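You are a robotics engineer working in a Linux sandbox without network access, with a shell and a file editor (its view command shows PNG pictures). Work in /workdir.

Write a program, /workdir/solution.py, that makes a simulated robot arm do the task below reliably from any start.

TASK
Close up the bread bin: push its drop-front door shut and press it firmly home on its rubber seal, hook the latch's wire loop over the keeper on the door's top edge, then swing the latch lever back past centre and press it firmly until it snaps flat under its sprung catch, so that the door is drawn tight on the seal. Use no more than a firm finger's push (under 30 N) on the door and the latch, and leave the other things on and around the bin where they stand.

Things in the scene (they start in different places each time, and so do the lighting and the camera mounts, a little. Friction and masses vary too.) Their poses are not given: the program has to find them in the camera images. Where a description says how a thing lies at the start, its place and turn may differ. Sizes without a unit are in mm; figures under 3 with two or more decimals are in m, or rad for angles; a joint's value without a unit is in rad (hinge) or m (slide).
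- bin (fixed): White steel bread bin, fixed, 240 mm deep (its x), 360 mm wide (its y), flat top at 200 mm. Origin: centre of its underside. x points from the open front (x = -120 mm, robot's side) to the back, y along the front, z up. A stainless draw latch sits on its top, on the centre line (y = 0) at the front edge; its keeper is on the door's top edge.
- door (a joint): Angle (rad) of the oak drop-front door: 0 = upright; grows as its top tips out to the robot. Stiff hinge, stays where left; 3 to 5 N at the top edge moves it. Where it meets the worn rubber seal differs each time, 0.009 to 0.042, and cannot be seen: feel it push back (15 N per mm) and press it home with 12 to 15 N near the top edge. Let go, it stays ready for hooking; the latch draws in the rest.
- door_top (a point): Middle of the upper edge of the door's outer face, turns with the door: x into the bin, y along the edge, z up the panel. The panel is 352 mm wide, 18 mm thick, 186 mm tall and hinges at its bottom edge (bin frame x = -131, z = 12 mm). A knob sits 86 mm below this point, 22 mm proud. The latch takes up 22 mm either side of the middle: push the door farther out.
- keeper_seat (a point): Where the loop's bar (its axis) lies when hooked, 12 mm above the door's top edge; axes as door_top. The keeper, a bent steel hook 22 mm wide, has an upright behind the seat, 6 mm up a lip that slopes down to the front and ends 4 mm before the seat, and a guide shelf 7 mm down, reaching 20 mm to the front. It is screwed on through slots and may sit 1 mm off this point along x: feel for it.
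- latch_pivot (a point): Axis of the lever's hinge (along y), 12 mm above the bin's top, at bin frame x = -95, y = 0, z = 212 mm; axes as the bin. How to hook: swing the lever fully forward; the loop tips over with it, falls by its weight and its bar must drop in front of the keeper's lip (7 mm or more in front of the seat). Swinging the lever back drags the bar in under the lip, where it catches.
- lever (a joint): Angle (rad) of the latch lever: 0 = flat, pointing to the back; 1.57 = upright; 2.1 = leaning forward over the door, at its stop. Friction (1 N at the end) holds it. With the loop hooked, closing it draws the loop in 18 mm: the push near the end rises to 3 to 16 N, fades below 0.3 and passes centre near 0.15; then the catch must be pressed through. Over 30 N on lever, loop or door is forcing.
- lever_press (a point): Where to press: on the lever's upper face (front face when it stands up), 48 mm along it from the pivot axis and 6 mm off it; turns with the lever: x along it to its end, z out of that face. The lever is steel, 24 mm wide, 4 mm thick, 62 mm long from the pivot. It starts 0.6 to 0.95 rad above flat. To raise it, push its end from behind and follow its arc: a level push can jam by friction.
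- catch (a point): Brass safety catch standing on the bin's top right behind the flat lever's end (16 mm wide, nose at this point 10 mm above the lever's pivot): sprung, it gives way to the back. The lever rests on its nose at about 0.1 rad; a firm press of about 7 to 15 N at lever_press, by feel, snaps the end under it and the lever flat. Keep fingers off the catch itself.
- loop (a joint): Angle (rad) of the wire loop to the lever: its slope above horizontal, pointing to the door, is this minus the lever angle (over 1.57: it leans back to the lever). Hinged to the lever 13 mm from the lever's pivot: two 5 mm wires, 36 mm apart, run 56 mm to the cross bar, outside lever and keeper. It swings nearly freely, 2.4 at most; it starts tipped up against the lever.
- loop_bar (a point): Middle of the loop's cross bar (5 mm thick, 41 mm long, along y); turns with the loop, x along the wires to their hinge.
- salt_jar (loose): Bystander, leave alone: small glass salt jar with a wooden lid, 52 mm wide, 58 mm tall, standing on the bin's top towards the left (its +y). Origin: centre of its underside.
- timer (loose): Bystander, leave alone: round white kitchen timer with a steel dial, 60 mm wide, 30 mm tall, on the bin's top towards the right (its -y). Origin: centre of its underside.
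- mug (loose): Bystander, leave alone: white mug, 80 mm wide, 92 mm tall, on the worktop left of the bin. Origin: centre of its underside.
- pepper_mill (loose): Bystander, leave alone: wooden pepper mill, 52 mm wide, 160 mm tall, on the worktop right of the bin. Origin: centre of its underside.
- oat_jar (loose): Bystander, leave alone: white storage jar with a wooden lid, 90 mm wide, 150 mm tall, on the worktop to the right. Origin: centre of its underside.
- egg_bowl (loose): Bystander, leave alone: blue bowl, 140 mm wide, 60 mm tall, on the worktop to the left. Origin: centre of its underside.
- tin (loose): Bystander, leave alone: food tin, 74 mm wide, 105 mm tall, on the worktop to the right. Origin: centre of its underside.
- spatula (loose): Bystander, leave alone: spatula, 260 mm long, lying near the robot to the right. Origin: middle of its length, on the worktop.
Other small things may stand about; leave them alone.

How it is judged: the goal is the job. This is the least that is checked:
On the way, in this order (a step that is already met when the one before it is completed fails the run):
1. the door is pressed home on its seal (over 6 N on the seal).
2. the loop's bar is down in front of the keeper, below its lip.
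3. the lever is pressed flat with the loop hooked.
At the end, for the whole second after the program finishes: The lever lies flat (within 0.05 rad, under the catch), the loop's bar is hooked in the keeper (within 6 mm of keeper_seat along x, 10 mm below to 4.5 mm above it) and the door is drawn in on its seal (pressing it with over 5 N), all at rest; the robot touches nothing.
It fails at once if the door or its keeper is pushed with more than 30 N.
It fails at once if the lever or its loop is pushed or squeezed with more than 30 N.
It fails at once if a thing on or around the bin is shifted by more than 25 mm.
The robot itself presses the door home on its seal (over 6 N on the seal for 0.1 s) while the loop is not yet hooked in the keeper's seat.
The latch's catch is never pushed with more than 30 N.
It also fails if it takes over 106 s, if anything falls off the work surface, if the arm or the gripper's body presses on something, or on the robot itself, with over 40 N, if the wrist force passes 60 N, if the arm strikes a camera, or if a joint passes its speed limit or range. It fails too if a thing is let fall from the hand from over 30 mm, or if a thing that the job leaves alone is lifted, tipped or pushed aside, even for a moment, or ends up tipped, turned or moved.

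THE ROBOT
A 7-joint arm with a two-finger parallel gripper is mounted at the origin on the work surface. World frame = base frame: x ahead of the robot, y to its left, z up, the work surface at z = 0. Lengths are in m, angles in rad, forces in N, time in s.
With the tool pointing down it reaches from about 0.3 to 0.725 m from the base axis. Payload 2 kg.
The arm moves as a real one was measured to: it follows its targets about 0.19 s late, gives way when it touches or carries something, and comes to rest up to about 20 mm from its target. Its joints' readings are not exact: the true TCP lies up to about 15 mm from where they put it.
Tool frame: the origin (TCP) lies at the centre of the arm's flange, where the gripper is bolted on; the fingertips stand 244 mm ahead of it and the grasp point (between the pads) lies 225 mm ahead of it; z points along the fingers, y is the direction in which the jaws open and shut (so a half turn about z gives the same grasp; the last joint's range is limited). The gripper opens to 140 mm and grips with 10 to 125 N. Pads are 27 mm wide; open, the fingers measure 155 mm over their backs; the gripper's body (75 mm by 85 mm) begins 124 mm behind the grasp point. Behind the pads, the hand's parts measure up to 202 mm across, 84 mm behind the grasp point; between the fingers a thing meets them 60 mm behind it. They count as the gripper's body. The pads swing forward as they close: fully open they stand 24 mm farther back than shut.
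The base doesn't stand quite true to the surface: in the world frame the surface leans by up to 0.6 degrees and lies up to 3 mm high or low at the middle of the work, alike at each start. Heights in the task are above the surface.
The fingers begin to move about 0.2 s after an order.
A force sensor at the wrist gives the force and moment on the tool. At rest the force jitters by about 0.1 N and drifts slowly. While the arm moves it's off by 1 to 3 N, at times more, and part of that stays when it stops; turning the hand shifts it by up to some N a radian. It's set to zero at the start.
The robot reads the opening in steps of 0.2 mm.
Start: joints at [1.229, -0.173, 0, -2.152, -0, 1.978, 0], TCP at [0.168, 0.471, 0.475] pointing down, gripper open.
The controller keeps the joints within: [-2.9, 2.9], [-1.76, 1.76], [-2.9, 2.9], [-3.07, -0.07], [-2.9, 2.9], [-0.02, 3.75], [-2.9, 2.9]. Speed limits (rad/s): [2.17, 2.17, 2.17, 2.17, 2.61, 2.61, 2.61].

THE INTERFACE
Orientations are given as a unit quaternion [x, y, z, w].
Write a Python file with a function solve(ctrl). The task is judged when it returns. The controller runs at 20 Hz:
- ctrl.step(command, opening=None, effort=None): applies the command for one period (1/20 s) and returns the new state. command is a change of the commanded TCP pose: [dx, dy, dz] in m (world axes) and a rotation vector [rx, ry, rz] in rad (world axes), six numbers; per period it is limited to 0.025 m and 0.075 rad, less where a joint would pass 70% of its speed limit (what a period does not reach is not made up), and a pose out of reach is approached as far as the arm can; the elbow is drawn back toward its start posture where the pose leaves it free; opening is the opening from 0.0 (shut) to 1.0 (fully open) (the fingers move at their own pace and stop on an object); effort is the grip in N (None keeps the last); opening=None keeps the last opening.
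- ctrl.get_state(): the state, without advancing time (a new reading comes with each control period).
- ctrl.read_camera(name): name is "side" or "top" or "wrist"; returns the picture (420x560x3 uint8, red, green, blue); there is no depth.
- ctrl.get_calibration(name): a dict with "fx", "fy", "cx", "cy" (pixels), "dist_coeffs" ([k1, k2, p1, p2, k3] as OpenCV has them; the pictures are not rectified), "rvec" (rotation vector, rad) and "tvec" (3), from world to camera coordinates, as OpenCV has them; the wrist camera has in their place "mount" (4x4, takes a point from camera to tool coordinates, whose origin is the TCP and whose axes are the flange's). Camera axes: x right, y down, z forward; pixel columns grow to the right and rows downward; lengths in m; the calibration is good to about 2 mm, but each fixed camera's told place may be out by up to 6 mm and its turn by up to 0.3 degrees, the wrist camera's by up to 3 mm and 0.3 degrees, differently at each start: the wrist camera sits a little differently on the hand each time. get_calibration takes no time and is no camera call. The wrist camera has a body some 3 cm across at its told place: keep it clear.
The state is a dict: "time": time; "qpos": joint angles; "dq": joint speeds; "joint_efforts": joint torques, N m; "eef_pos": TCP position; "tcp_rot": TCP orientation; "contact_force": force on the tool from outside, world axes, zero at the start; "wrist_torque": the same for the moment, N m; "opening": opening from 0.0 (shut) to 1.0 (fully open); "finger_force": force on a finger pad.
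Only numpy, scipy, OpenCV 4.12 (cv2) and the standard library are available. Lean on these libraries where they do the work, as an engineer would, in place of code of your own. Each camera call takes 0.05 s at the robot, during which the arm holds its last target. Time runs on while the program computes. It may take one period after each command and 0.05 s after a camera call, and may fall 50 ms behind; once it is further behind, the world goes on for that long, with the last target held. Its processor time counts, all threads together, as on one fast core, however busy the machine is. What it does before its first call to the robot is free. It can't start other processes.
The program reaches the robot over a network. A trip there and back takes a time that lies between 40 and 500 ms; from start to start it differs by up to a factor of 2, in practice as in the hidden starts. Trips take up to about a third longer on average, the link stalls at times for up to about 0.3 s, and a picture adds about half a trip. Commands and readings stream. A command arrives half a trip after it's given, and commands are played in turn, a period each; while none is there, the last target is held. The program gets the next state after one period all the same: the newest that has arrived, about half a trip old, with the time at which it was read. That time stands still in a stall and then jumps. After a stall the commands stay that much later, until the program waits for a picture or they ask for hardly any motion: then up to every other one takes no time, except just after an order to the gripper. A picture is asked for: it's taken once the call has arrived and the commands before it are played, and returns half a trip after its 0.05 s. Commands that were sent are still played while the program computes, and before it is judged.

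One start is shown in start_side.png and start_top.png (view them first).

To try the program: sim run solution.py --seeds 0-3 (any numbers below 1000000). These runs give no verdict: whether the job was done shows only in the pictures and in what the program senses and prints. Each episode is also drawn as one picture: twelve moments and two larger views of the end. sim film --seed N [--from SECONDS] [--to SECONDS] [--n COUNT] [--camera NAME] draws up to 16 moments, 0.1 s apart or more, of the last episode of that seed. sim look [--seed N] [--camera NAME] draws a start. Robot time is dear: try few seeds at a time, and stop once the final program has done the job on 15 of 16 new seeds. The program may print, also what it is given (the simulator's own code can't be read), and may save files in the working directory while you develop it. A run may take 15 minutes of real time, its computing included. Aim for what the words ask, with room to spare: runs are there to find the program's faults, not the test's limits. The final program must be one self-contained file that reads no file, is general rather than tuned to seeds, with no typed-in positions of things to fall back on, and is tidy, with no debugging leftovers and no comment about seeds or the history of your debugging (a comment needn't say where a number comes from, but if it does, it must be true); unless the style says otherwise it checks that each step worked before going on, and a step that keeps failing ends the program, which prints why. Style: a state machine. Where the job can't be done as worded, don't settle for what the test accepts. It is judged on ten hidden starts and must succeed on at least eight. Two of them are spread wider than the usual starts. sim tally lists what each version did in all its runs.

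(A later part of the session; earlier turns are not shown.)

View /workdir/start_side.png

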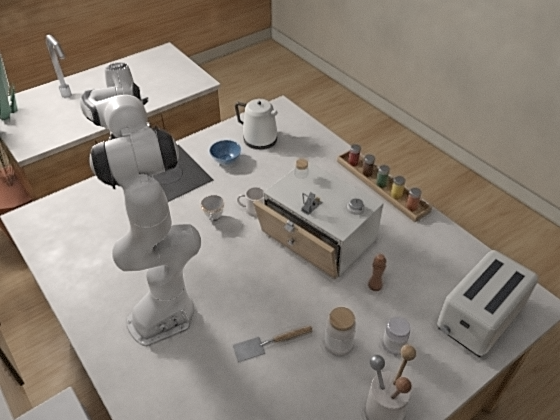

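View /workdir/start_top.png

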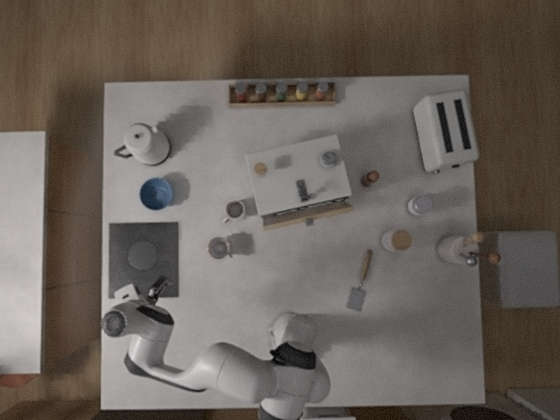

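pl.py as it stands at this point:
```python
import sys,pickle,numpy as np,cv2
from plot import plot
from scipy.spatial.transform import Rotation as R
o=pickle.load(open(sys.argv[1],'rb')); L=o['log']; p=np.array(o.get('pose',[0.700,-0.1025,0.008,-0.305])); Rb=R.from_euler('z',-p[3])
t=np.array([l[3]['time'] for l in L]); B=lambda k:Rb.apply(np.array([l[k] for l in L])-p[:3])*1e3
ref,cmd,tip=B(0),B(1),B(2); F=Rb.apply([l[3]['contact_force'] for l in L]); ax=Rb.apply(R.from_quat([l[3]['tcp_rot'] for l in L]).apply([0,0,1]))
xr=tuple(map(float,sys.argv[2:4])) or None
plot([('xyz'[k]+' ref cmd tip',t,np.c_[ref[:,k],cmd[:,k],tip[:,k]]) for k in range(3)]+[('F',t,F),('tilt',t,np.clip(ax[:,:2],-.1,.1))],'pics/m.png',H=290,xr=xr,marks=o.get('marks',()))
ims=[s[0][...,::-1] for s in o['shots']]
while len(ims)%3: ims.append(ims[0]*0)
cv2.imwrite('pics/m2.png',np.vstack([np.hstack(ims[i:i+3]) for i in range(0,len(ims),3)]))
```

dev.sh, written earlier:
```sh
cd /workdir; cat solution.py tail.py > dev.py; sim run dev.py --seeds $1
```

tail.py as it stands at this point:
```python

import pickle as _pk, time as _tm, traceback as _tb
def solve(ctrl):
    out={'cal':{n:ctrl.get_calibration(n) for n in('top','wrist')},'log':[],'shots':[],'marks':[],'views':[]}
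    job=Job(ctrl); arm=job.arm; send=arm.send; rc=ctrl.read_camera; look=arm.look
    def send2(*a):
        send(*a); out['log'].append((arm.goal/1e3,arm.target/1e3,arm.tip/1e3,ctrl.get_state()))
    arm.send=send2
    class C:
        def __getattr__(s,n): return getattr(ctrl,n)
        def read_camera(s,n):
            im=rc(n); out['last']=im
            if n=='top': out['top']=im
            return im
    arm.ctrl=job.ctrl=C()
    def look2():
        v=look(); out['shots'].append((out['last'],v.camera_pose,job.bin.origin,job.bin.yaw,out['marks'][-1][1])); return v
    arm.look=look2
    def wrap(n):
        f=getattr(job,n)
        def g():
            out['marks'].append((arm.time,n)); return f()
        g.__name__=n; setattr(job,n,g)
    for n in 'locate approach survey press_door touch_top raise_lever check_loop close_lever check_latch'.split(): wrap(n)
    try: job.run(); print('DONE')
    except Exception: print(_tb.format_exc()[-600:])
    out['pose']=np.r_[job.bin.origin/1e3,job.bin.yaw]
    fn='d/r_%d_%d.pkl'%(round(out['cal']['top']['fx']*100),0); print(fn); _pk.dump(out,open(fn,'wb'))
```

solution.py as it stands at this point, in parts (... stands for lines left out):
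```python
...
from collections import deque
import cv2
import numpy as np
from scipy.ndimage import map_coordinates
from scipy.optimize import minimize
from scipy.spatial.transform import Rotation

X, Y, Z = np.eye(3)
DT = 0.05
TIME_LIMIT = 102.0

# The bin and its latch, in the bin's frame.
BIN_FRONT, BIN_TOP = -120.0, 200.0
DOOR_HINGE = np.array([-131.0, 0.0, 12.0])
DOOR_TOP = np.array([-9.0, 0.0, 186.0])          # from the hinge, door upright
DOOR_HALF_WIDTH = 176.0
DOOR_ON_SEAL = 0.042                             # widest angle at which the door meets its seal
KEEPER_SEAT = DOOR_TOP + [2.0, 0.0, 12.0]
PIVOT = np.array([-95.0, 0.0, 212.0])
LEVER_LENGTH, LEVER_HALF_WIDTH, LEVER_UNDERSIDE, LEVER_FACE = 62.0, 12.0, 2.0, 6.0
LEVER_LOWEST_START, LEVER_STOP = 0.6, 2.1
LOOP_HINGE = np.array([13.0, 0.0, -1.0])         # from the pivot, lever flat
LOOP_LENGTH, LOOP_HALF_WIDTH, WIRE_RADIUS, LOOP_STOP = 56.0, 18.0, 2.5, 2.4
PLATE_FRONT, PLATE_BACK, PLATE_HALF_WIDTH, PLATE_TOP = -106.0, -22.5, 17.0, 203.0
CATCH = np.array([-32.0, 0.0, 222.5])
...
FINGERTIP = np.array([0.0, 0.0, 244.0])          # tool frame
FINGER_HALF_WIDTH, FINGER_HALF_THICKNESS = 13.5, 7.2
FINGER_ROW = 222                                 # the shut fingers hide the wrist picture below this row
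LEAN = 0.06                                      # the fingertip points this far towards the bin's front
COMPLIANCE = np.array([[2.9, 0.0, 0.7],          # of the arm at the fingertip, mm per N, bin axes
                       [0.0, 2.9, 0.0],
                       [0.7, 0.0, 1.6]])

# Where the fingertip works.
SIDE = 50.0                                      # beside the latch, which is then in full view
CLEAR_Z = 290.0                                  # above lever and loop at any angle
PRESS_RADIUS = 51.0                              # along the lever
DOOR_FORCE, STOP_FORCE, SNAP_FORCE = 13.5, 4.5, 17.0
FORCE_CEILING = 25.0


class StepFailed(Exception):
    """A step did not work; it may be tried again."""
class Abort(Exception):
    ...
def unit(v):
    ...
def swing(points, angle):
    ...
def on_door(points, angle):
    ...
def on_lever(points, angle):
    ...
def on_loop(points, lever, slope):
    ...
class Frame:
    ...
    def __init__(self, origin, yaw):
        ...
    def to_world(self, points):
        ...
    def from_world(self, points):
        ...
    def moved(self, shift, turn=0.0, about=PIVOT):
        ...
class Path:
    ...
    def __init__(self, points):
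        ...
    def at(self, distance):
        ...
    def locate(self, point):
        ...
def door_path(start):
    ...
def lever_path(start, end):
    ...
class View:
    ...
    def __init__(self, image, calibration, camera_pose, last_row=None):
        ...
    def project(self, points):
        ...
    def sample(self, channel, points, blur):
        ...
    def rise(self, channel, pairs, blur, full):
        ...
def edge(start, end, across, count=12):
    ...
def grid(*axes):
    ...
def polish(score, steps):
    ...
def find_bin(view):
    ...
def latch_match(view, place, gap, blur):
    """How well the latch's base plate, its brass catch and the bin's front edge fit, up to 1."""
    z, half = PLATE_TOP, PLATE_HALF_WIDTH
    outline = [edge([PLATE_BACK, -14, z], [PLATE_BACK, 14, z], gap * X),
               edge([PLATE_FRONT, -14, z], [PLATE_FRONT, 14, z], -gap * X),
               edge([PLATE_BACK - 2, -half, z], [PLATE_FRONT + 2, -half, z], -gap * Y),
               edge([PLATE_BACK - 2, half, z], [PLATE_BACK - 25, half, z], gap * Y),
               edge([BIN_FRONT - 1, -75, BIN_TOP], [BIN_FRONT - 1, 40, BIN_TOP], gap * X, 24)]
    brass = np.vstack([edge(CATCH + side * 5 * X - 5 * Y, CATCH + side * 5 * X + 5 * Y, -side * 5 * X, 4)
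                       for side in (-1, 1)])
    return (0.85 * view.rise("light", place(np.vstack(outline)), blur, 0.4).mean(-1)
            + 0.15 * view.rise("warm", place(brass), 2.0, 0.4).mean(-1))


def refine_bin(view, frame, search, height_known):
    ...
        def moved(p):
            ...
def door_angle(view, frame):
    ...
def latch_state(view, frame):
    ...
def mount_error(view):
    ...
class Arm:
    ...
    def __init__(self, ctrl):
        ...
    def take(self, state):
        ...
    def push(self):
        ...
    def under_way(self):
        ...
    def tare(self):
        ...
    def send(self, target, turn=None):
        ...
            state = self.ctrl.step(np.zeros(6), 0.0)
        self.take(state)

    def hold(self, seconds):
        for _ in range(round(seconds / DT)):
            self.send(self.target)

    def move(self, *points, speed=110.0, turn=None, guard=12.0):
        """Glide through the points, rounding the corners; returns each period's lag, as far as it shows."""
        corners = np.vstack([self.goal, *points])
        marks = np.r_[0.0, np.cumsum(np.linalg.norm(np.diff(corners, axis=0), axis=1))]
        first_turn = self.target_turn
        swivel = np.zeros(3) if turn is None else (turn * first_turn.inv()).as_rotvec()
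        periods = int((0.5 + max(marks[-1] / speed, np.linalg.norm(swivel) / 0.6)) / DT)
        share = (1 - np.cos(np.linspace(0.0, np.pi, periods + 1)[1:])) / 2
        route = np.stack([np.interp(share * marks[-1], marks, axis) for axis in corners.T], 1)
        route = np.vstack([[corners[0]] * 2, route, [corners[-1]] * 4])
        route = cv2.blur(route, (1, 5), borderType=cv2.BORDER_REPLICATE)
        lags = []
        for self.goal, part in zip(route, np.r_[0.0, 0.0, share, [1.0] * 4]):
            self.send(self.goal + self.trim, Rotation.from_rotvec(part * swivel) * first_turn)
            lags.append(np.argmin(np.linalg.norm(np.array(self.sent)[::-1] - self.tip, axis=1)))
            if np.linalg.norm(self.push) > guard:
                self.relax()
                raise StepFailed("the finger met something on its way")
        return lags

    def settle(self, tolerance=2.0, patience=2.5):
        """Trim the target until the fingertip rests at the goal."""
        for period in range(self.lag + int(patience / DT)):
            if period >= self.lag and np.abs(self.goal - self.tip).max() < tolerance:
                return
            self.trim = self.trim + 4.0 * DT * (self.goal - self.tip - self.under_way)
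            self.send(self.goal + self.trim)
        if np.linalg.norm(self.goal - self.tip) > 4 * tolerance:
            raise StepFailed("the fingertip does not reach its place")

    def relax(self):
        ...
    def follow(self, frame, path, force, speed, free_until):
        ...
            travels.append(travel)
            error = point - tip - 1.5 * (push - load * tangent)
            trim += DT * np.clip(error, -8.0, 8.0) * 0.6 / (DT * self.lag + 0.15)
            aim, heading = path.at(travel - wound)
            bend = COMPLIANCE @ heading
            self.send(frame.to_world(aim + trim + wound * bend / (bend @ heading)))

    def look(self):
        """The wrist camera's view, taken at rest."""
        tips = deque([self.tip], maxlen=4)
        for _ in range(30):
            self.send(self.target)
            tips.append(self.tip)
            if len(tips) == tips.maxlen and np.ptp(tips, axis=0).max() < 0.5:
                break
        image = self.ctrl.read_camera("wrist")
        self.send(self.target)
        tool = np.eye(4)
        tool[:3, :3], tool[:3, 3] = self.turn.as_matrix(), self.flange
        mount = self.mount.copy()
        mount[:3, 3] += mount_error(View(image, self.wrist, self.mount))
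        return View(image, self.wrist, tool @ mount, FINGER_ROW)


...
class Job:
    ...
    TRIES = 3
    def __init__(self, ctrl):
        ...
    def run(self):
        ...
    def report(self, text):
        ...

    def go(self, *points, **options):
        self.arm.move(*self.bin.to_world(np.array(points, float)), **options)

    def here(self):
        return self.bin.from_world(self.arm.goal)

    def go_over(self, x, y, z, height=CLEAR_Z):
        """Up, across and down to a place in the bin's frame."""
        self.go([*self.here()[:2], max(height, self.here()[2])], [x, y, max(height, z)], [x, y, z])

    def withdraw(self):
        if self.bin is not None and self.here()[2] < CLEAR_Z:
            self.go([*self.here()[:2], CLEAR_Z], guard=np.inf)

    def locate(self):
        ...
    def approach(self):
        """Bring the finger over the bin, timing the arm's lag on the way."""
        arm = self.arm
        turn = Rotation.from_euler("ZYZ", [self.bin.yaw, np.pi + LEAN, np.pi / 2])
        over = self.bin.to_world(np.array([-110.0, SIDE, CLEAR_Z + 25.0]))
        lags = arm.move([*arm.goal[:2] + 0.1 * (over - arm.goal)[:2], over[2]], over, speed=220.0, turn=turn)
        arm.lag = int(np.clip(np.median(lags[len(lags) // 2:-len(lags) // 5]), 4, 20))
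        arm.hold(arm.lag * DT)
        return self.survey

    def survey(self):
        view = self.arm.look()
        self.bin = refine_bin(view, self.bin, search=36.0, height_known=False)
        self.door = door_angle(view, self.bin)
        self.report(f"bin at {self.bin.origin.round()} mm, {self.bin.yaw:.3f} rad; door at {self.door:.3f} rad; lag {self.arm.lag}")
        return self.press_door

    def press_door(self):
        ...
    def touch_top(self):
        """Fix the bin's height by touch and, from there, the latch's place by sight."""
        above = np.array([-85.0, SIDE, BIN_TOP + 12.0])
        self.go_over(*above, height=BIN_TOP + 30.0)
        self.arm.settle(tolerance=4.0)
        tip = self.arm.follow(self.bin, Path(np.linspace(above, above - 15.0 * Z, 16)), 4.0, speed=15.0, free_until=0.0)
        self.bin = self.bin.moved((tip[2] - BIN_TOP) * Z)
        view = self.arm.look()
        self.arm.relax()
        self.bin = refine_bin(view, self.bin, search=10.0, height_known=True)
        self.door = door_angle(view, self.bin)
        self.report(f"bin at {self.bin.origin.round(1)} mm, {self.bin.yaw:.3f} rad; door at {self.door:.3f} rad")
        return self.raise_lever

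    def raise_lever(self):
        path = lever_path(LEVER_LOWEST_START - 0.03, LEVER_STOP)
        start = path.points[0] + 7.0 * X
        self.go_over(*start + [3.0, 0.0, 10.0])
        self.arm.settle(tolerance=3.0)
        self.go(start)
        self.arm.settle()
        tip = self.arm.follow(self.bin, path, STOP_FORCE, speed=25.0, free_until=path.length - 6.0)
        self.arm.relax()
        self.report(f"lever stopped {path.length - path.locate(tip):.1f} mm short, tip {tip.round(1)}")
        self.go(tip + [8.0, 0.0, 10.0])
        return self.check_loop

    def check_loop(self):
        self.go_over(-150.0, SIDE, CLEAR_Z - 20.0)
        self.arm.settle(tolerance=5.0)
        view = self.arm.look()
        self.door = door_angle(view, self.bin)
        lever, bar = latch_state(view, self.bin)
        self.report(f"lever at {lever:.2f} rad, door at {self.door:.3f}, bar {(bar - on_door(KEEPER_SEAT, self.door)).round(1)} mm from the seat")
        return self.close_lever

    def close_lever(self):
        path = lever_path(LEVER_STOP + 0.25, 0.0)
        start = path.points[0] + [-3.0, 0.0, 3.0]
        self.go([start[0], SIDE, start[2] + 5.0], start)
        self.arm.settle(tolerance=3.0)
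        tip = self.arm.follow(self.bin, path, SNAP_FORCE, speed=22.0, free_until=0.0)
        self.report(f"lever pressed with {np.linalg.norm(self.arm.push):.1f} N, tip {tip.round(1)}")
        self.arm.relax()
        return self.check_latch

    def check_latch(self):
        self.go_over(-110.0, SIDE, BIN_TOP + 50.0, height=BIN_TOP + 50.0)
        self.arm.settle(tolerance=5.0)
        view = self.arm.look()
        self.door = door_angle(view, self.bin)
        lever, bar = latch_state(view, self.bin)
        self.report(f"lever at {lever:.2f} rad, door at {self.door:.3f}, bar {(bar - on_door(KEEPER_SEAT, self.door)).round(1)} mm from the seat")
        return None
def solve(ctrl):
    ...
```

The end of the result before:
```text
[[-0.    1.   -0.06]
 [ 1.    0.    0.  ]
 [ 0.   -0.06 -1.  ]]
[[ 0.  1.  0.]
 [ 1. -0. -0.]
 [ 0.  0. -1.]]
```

```bash
cd /workdir; bash dev.sh 0; python3 pl.py $(ls -t d/r_*|head -1) 6 100
```

View /workdir/pics/m.png

View /workdir/pics/m2.png

```text
seed 0: ran (53.57 s, 1.04 s of it while the program computed)
  peaks (forces smoothed over 0.04 s; joint_speed as a share of its limit): {'wrist_N': 18.78, 'joint_speed': 0.29}
  printed:
      0.0 s  bin at [700. -98.] mm, turned -0.32 rad
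      5.8 s  bin at [ 697. -106.   16.] mm, -0.312 rad; door at 0.274 rad; lag 7
     15.0 s  door pressed with 12.7 N at 0.028 rad
     22.1 s  bin at [ 698.7 -104.4   13. ] mm, -0.304 rad; door at 0.028 rad
     32.6 s  lever stopped -3.5 mm short, tip [-1.192e+02  1.000e-01  2.547e+02]
     36.1 s  lever at 2.16 rad, door at 0.025, bar [ -8.1   0.  -12.3] mm from the seat
     48.1 s  lever pressed with 16.3 N, tip [-5.230e+01 -2.000e-01  2.175e+02]
     51.8 s  lever at -0.02 rad, door at 0.011, bar [ 2.9  0.  -8.1] mm from the seat
    DONE
    d/r_39174_0.pkl
seed 0 drawn, picture: /workdir/pics/film_3_0.png
1 run
```

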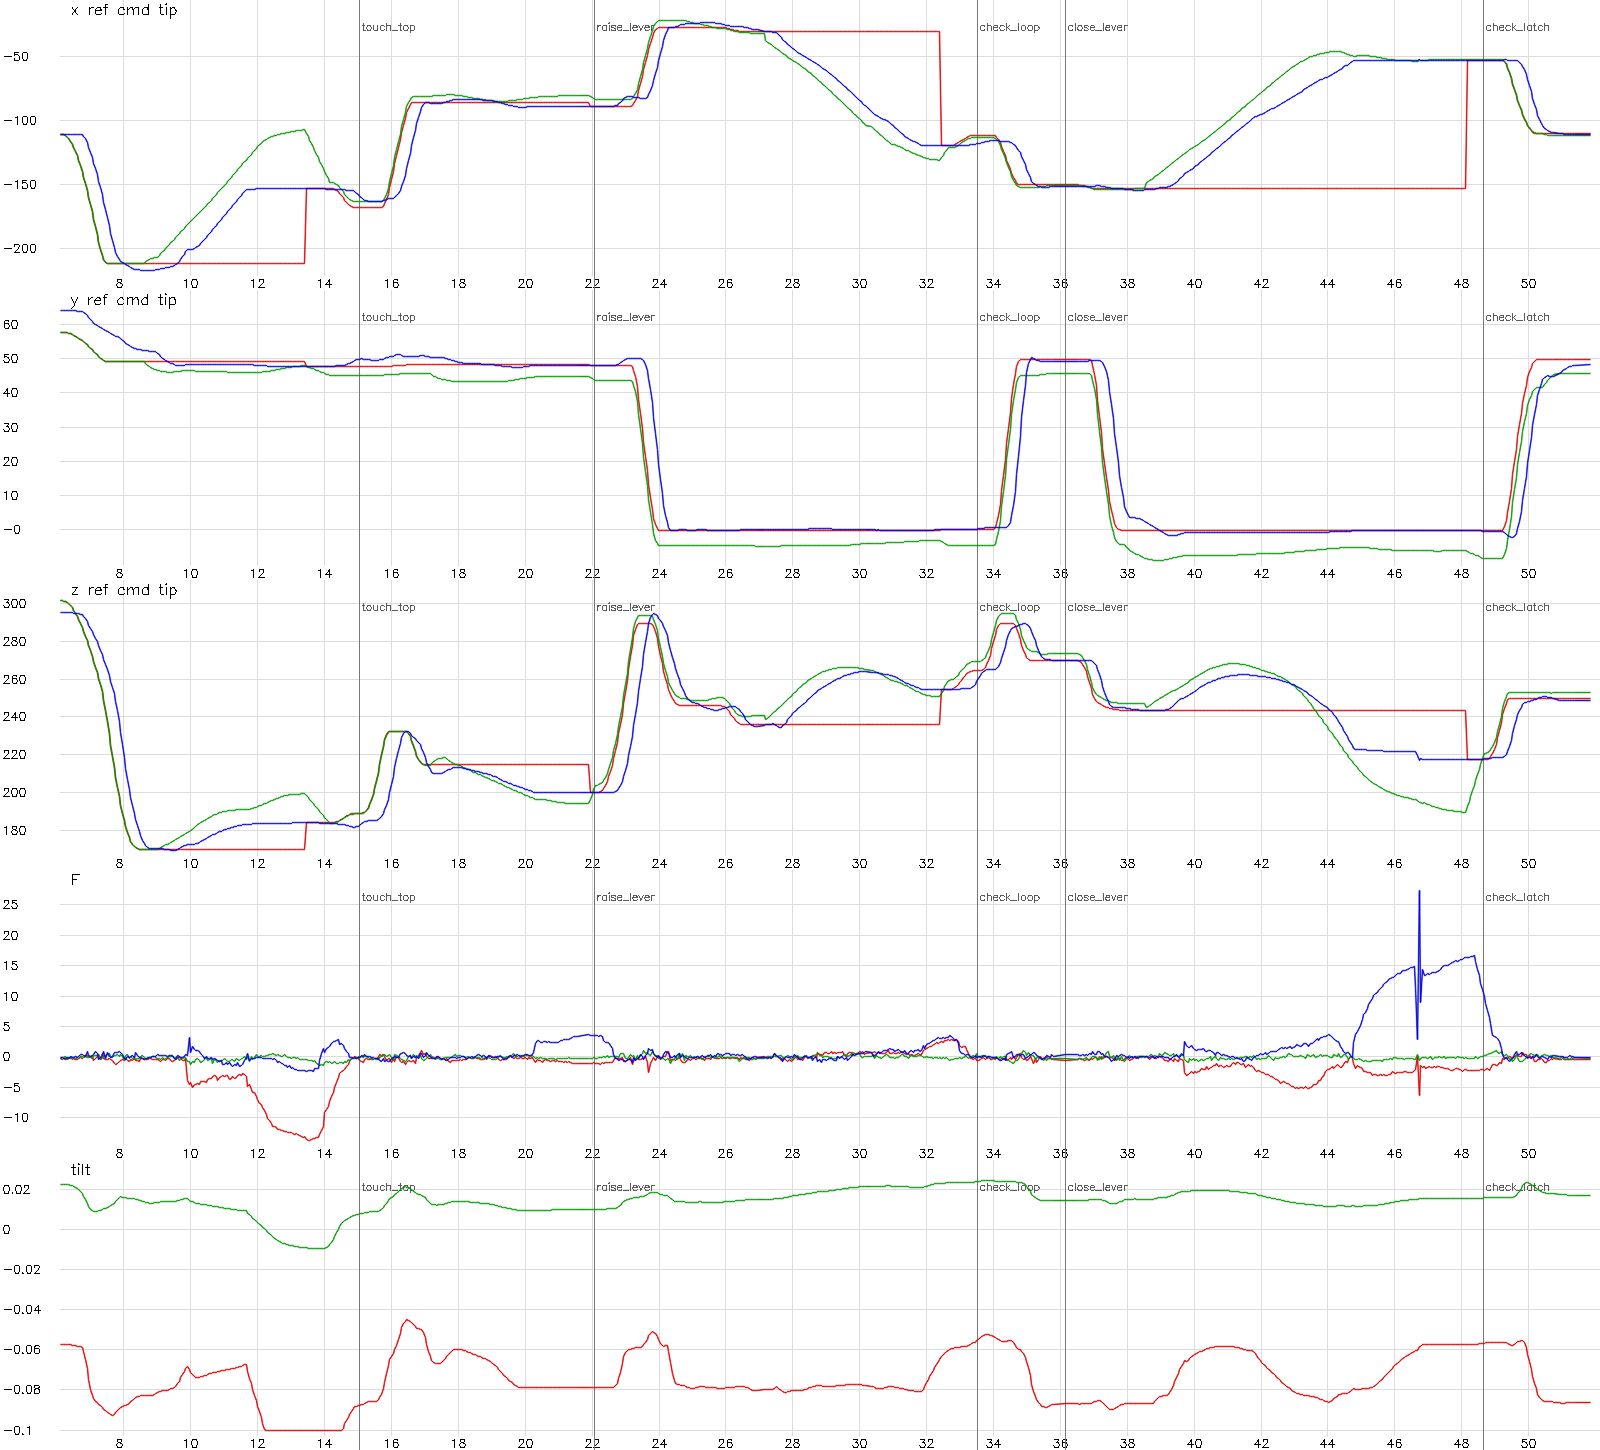

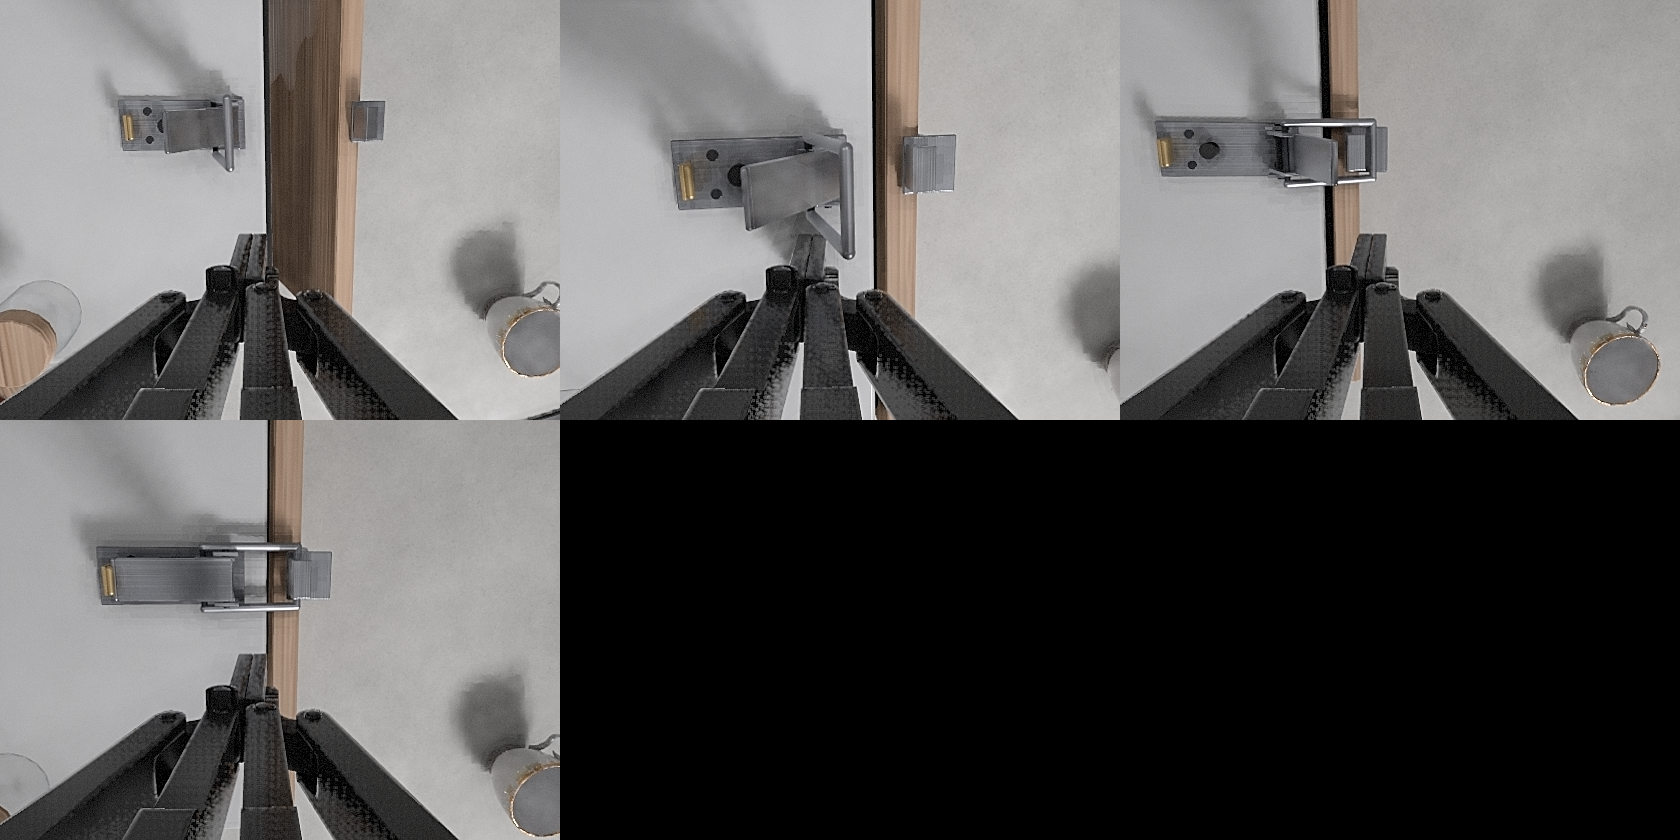

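```bash
cd /workdir; python3 - <<'E'
import pickle,numpy as np
from solution import *
o=pickle.load(open('d/r_39174_0.pkl','rb')); f=Frame(o['pose'][:3]*1e3,o['pose'][3])
for l in o['log']:
    t=l[3]['time']
    if 23.4<t<24.1 or 46.5<t<47: print(round(t,2),f.from_world(l[2]*1e3).round(1),(l[3]['contact_force']@f.axes).round(1),l[3]['wrist_torque'].round(2))
E
```

```text
23.43 [-81.9  50.2 260.5] [-0.3  0.3  0.4] [-0.13 -0.11 -0.  ]
23.48 [-82.1  50.  267.1] [-0.1  0.6  0.1] [-0.11 -0.11 -0.  ]
23.53 [-82.2  49.5 273.6] [-0.2  1.1 -0.3] [-0.1  -0.11  0.  ]
23.58 [-81.9  48.5 279.8] [0.1 0.7 0.4] [-0.08 -0.08 -0.  ]
23.63 [-81.1  46.8 285.3] [-0.8  0.8  0.6] [-0.04 -0.01 -0.01]
23.68 [-79.3  44.3 289.8] [-2.4  0.4  1.4] [-0.02  0.01  0.  ]
23.73 [-76.3  41.1 292.9] [-1.   0.4  1.1] [-0.05 -0.01  0.  ]
23.78 [-72.5  37.2 294.7] [-0.4  1.   1.3] [-0.08 -0.03 -0.  ]
23.83 [-67.9  32.9 295.2] [-0.   0.6  0.7] [-0.1  -0.05 -0.  ]
23.88 [-62.9  28.3 294.8] [-0.4  0.2  0.3] [-0.13 -0.05 -0.  ]
23.93 [-57.7  23.7 293.8] [0.2 0.3 0. ] [-0.13 -0.08 -0.01]
23.98 [-52.3  19.1 292.6] [ 0.1 -0.1  0.3] [-0.16 -0.1   0.  ]
24.03 [-47.   14.8 291.4] [-0.4 -0.1 -0.2] [-0.18 -0.11 -0.  ]
24.08 [-41.8  10.8 290. ] [-0.1 -0.1  0. ] [-0.2  -0.11 -0.  ]
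46.51 [-5.250e+01 -2.000e-01  2.217e+02] [-2.5 -0.2 14.8] [0.19 0.94 0.02]
46.56 [-5.250e+01 -2.000e-01  2.217e+02] [-2.2 -0.3 15. ] [0.19 0.94 0.03]
46.61 [-5.250e+01 -2.000e-01  2.217e+02] [-2.  -0.3 11.5] [0.16 0.79 0.01]
46.66 [-5.240e+01 -2.000e-01  2.198e+02] [0.2 0.4 3. ] [-0.14 -0.2  -0.01]
46.71 [-5.180e+01 -2.000e-01  2.171e+02] [-6.2 -0.5 27.4] [0.68 2.7  0.07]
46.76 [-5.250e+01 -2.000e-01  2.179e+02] [-1.4 -0.2  9. ] [-0.13  0.17  0.02]
46.81 [-5.230e+01 -2.000e-01  2.177e+02] [-1.6 -0.  14.5] [0.14 0.76 0.01]
46.86 [-5.230e+01 -2.000e-01  2.177e+02] [-1.5 -0.  13.5] [0.12 0.75 0.01]
46.91 [-5.230e+01 -2.000e-01  2.177e+02] [-1.7 -0.  13.4] [0.12 0.73 0.01]
46.96 [-5.230e+01 -2.000e-01  2.177e+02] [-1.6 -0.2 13.8] [0.12 0.72 0.01]
```

```bash
cd /workdir; python3 - <<'E'
s=open('solution.py').read()
a=s.index('    def move(self'); b=s.index('    def settle')
s=s[:a]+'''    def move(self, *points, speed=120.0, turn=None, guard=12.0):
        """Glide through the points, turning the hand on the longest leg; returns the lag seen in each period."""
        start, first_turn = self.goal, self.target_turn
        legs = np.diff(np.vstack([start, *points]), axis=0)
        lengths = np.linalg.norm(legs, axis=1)
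        longest = np.argmax(lengths)
        swivel = np.zeros(3) if turn is None else (turn * first_turn.inv()).as_rotvec()
        durations = np.where(lengths < 1.0, CORNER_TIME + DT, 0.55 + lengths / speed)
        durations[longest] = max(durations[longest], 0.55 + np.linalg.norm(swivel) / 0.55)
        begins = np.r_[0.0, np.cumsum(durations - CORNER_TIME)[:-1]]
        lags = []
        for time in np.arange(DT, begins[-1] + durations[-1] + DT, DT):
            shares = (1 - np.cos(np.pi * np.clip((time - begins) / durations, 0.0, 1.0))) / 2
            self.goal = start + shares @ legs
            self.send(self.goal + self.trim, Rotation.from_rotvec(shares[longest] * swivel) * first_turn)
            lags.append(np.argmin(np.linalg.norm(np.array(self.sent)[::-1] - self.tip, axis=1)))
            if np.linalg.norm(self.push) > guard:
                self.relax()
                raise StepFailed("the finger met something on its way")
        return lags

'''+s[b:]
s=s.replace('TIME_LIMIT = 102.0','CORNER_TIME = 0.2                                # overlap of the legs of a move\nTIME_LIMIT = 102.0')
s=s.replace('CLEAR_Z = 290.0 ','CLEAR_Z = 298.0 ').replace('PRESS_RADIUS = 51.0 ','PRESS_RADIUS = 52.5 ')
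s=s.replace('''def look(self):
        """The wrist camera's view, taken at rest."""''','''def look(self, recalibrate=False):
        """The wrist camera's view, taken at rest. Recalibrating needs the white top behind the fingertip."""''')
s=s.replace('''        mount = self.mount.copy()
        mount[:3, 3] += mount_error(View(image, self.wrist, self.mount))
        return View(image, self.wrist, tool @ mount, FINGER_ROW)''','''        if recalibrate:
            self.mount[:3, 3] = 1000 * np.array(self.wrist["mount"])[:3, 3]
            self.mount[:3, 3] += mount_error(View(image, self.wrist, self.mount))
        return View(image, self.wrist, tool @ self.mount, FINGER_ROW)''')
s=s.replace('edge([PLATE_BACK - 2, -half, z], [PLATE_FRONT + 2, -half, z], -gap * Y)','edge([PLATE_BACK - 2, -half, BIN_TOP], [PLATE_FRONT + 2, -half, BIN_TOP], -gap * Y)')
s=s.replace('''    def go_over(self, x, y, z, height=CLEAR_Z):
        """Up, across and down to a place in the bin's frame."""
        self.go([*self.here()[:2], max(height, self.here()[2])], [x, y, max(height, z)], [x, y, z])
''','''    def hand_turn(self, slant=0.0):
        """The hand's working attitude, or that slanted sideways for a view of the latch's side."""
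        return Rotation.from_euler("ZX", [self.bin.yaw, slant]) * Rotation.from_euler("YZ", [np.pi + LEAN, np.pi / 2])

    def go_over(self, x, y, z, height=CLEAR_Z, slant=0.0):
        """Up, across and down to a place in the bin's frame."""
        height = max(height, self.here()[2], z)
        self.go([*self.here()[:2], height], [x, y, height], [x, y, z], turn=self.hand_turn(slant))

    def inspect(self):
        """The lever's angle, the door's angle and the bar's offset from the keeper's seat, by sight."""
        self.go_over(-115.0, SIDE, CLEAR_Z - 15.0, height=CLEAR_Z - 15.0, slant=SLANT)
        self.arm.settle(tolerance=6.0)
        view = self.arm.look()
        frame = refine_bin(view, self.bin, search=14.0, height_known=False)
        door = door_angle(view, frame)
        lever, bar = latch_state(view, frame)
        offset = bar - on_door(KEEPER_SEAT, door)
        self.report(f"lever at {lever:.2f} rad, door at {door:.3f} rad, bar {offset[0]:.1f} mm behind and {offset[2]:.1f} mm above the seat")
        return lever, door, offset
''')
s=s.replace('''        turn = Rotation.from_euler("ZYZ", [self.bin.yaw, np.pi + LEAN, np.pi / 2])
        over = self.bin.to_world(np.array([-110.0, SIDE, CLEAR_Z + 25.0]))''','''        over = self.bin.to_world(np.array([-95.0, SIDE, CLEAR_Z + 15.0]))''').replace('speed=220.0, turn=turn','speed=220.0, turn=self.hand_turn()')
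s=s.replace('''        view = self.arm.look()
        self.bin = refine_bin(view, self.bin, search=36''','''        view = self.arm.look(recalibrate=True)
        self.bin = refine_bin(view, self.bin, search=36''')
s=s.replace('''        view = self.arm.look()
        self.arm.relax()''','''        view = self.arm.look(recalibrate=True)
        self.arm.relax()''')
a=s.index('    def check_loop'); b=s.index('def solve')
s=s[:a]+'''    def check_loop(self):
        self.inspect()
        return self.close_lever

    def close_lever(self):
        path = lever_path(LEVER_STOP + 0.25, 0.0)
        start = path.points[0] + [-3.0, 0.0, 3.0]
        self.go_over(start[0] - 3.0, 0.0, CLEAR_Z - 15.0, height=CLEAR_Z - 15.0)
        self.arm.settle(tolerance=4.0)
        self.go(start)
        self.arm.settle(tolerance=3.0)
        tip = self.arm.follow(self.bin, path, SNAP_FORCE, speed=22.0, free_until=0.0)
        self.report(f"lever pressed with {np.linalg.norm(self.arm.push):.1f} N, tip {tip.round(1).tolist()}")
        self.arm.relax()
        return self.check_latch

    def check_latch(self):
        self.inspect()
        return None


'''+s[b:]
s=s.replace('# Where the fingertip works.','# Where the fingertip works.\nSLANT = 0.5                                      # of the hand, for a view of the latch\'s side')
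s=s.replace("tip {tip.round(1)}","tip {tip.round(1).tolist()}")
open('solution.py','w').write(s)
t=open('tail.py').read().replace('def look2():','def look2(**k):').replace('v=look();','v=look(**k);'); open('tail.py','w').write(t)
E
bash dev.sh 1-4
cat > mont.py <<'E'
import sys,pickle,numpy as np,cv2
rows=[]
for f in sys.argv[1:]:
    o=pickle.load(open(f,'rb')); ims=[s[0][:280,40:520,::-1] for s in o['shots']][-4:]
    while len(ims)<4: ims.append(np.zeros((280,480,3),np.uint8))
    r=np.hstack(ims).copy(); cv2.putText(r,f,(5,15),0,.5,(0,0,255)); rows.append(r)
cv2.imwrite('pics/m2.png',np.vstack(rows))
E
python3 mont.py $(ls -tr d/r_*|tail -4)
```

View /workdir/pics/m2.png

```text
seed 1: ran (55.13 s, 0.98 s of it while the program computed)
  peaks (forces smoothed over 0.04 s; joint_speed as a share of its limit): {'wrist_N': 18.2, 'joint_speed': 0.35}
  printed:
      0.0 s  bin at [662.  58.] mm, turned 0.28 rad
      5.1 s  bin at [669.  34.   9.] mm, 0.252 rad; door at 0.197 rad; lag 8
     14.2 s  door pressed with 12.7 N at 0.026 rad
     20.6 s  bin at [669.6  36.3  11.7] mm, 0.258 rad; door at 0.026 rad
     31.2 s  lever stopped -2.8 mm short, tip [-118.9, 0.2, 255.7]
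     35.3 s  lever at 2.06 rad, door at 0.030 rad, bar -8.7 mm behind and -5.5 mm above the seat
     48.9 s  lever pressed with 16.3 N, tip [-51.3, -0.5, 217.9]
     53.4 s  lever at 0.04 rad, door at 0.015 rad, bar 5.8 mm behind and -16.0 mm above the seat
    DONE
    d/r_39174_0.pkl
seed 2: ran (53.28 s, 1.06 s of it while the program computed)
  peaks (forces smoothed over 0.04 s; joint_speed as a share of its limit): {'wrist_N': 16.87, 'joint_speed': 0.26}
  printed:
      0.0 s  bin at [694.  38.] mm, turned -0.23 rad
      5.5 s  bin at [687.  23.  11.] mm, -0.268 rad; door at 0.241 rad; lag 6
     14.4 s  door pressed with 12.7 N at 0.037 rad
     20.2 s  bin at [687.1  24.6  12.1] mm, -0.269 rad; door at 0.029 rad
     30.6 s  lever stopped -2.7 mm short, tip [-119.0, -1.0, 256.0]
     34.4 s  lever at 1.62 rad, door at 0.032 rad, bar -6.0 mm behind and 9.8 mm above the seat
     47.5 s  lever pressed with 16.4 N, tip [-49.3, -0.1, 217.4]
     51.6 s  lever at 0.00 rad, door at 0.026 rad, bar 12.0 mm behind and -25.6 mm above the seat
    DONE
    d/r_39174_0.pkl
seed 3: ran (55.31 s, 0.96 s of it while the program computed)
  peaks (forces smoothed over 0.04 s; joint_speed as a share of its limit): {'wrist_N': 19.32, 'joint_speed': 0.3}
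  printed:
      0.0 s  bin at [687. -30.] mm, turned 0.01 rad
      6.2 s  bin at [687. -27.  14.] mm, 0.024 rad; door at 0.151 rad; lag 6
     14.6 s  door pressed with 12.7 N at 0.022 rad
     20.6 s  bin at [688.1 -25.1  12.3] mm, 0.022 rad; door at 0.024 rad
     30.4 s  lever stopped -3.3 mm short, tip [-119.5, -0.8, 255.7]
     34.1 s  check_loop failed: the door's edge is not clear in the wrist picture
     36.6 s  lever at 2.06 rad, door at 0.018 rad, bar -11.5 mm behind and -4.6 mm above the seat
     49.4 s  lever pressed with 16.4 N, tip [-51.4, 0.2, 217.8]
     53.6 s  lever at -0.04 rad, door at 0.035 rad, bar 14.8 mm behind and -27.9 mm above the seat
    DONE
    d/r_39174_0.pkl
seed 4: ran (43.16 s, 0.54 s of it while the program computed)
  peaks (forces smoothed over 0.04 s; joint_speed as a share of its limit): {'wrist_N': 12.92, 'joint_speed': 0.24}
  printed:
      0.0 s  bin at [685. -35.] mm, turned -0.26 rad
      6.1 s  bin at [691. -42.  12.] mm, -0.271 rad; door at 0.238 rad; lag 7
     15.1 s  door pressed with 12.7 N at 0.022 rad
     21.2 s  bin at [690.7 -39.   12.5] mm, -0.237 rad; door at 0.005 rad
     31.7 s  lever stopped -2.7 mm short, tip [-118.7, 0.0, 255.4]
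     35.8 s  check_loop failed: the door's edge is not clear in the wrist picture
     38.5 s  check_loop failed: the door's edge is not clear in the wrist picture
     40.9 s  check_loop failed: the door's edge is not clear in the wrist picture
    r_angle(view, frame)
      File "/workdir/dev.py", line 260, in door_angle
        raise StepFailed("the door's edge is not clear in the wrist picture")
    program.StepFailed: the door's edge is not clear in the wrist picture
    
    During handling of the above exception, another exception occurred:
    
    Traceback (most recent call last):
      File "/workdir/dev.py", line 624, in solve
        try: job.run(); print('DONE')
             ~~~~~~~^^
      File "/workdir/dev.py", line 471, in run
        raise Abort(f"{name} keeps failing: {why}")
    program.Abort: check_loop keeps failing: the door's edge is not clear in the wrist picture
    
    d/r_39174_0.pkl
seed 1 drawn, picture: /workdir/pics/film_7_1.png
seed 2 drawn, picture: /workdir/pics/film_7_2.png
seed 3 drawn, picture: /workdir/pics/film_7_3.png
seed 4 drawn, picture: /workdir/pics/film_7_4.png
4 run
```

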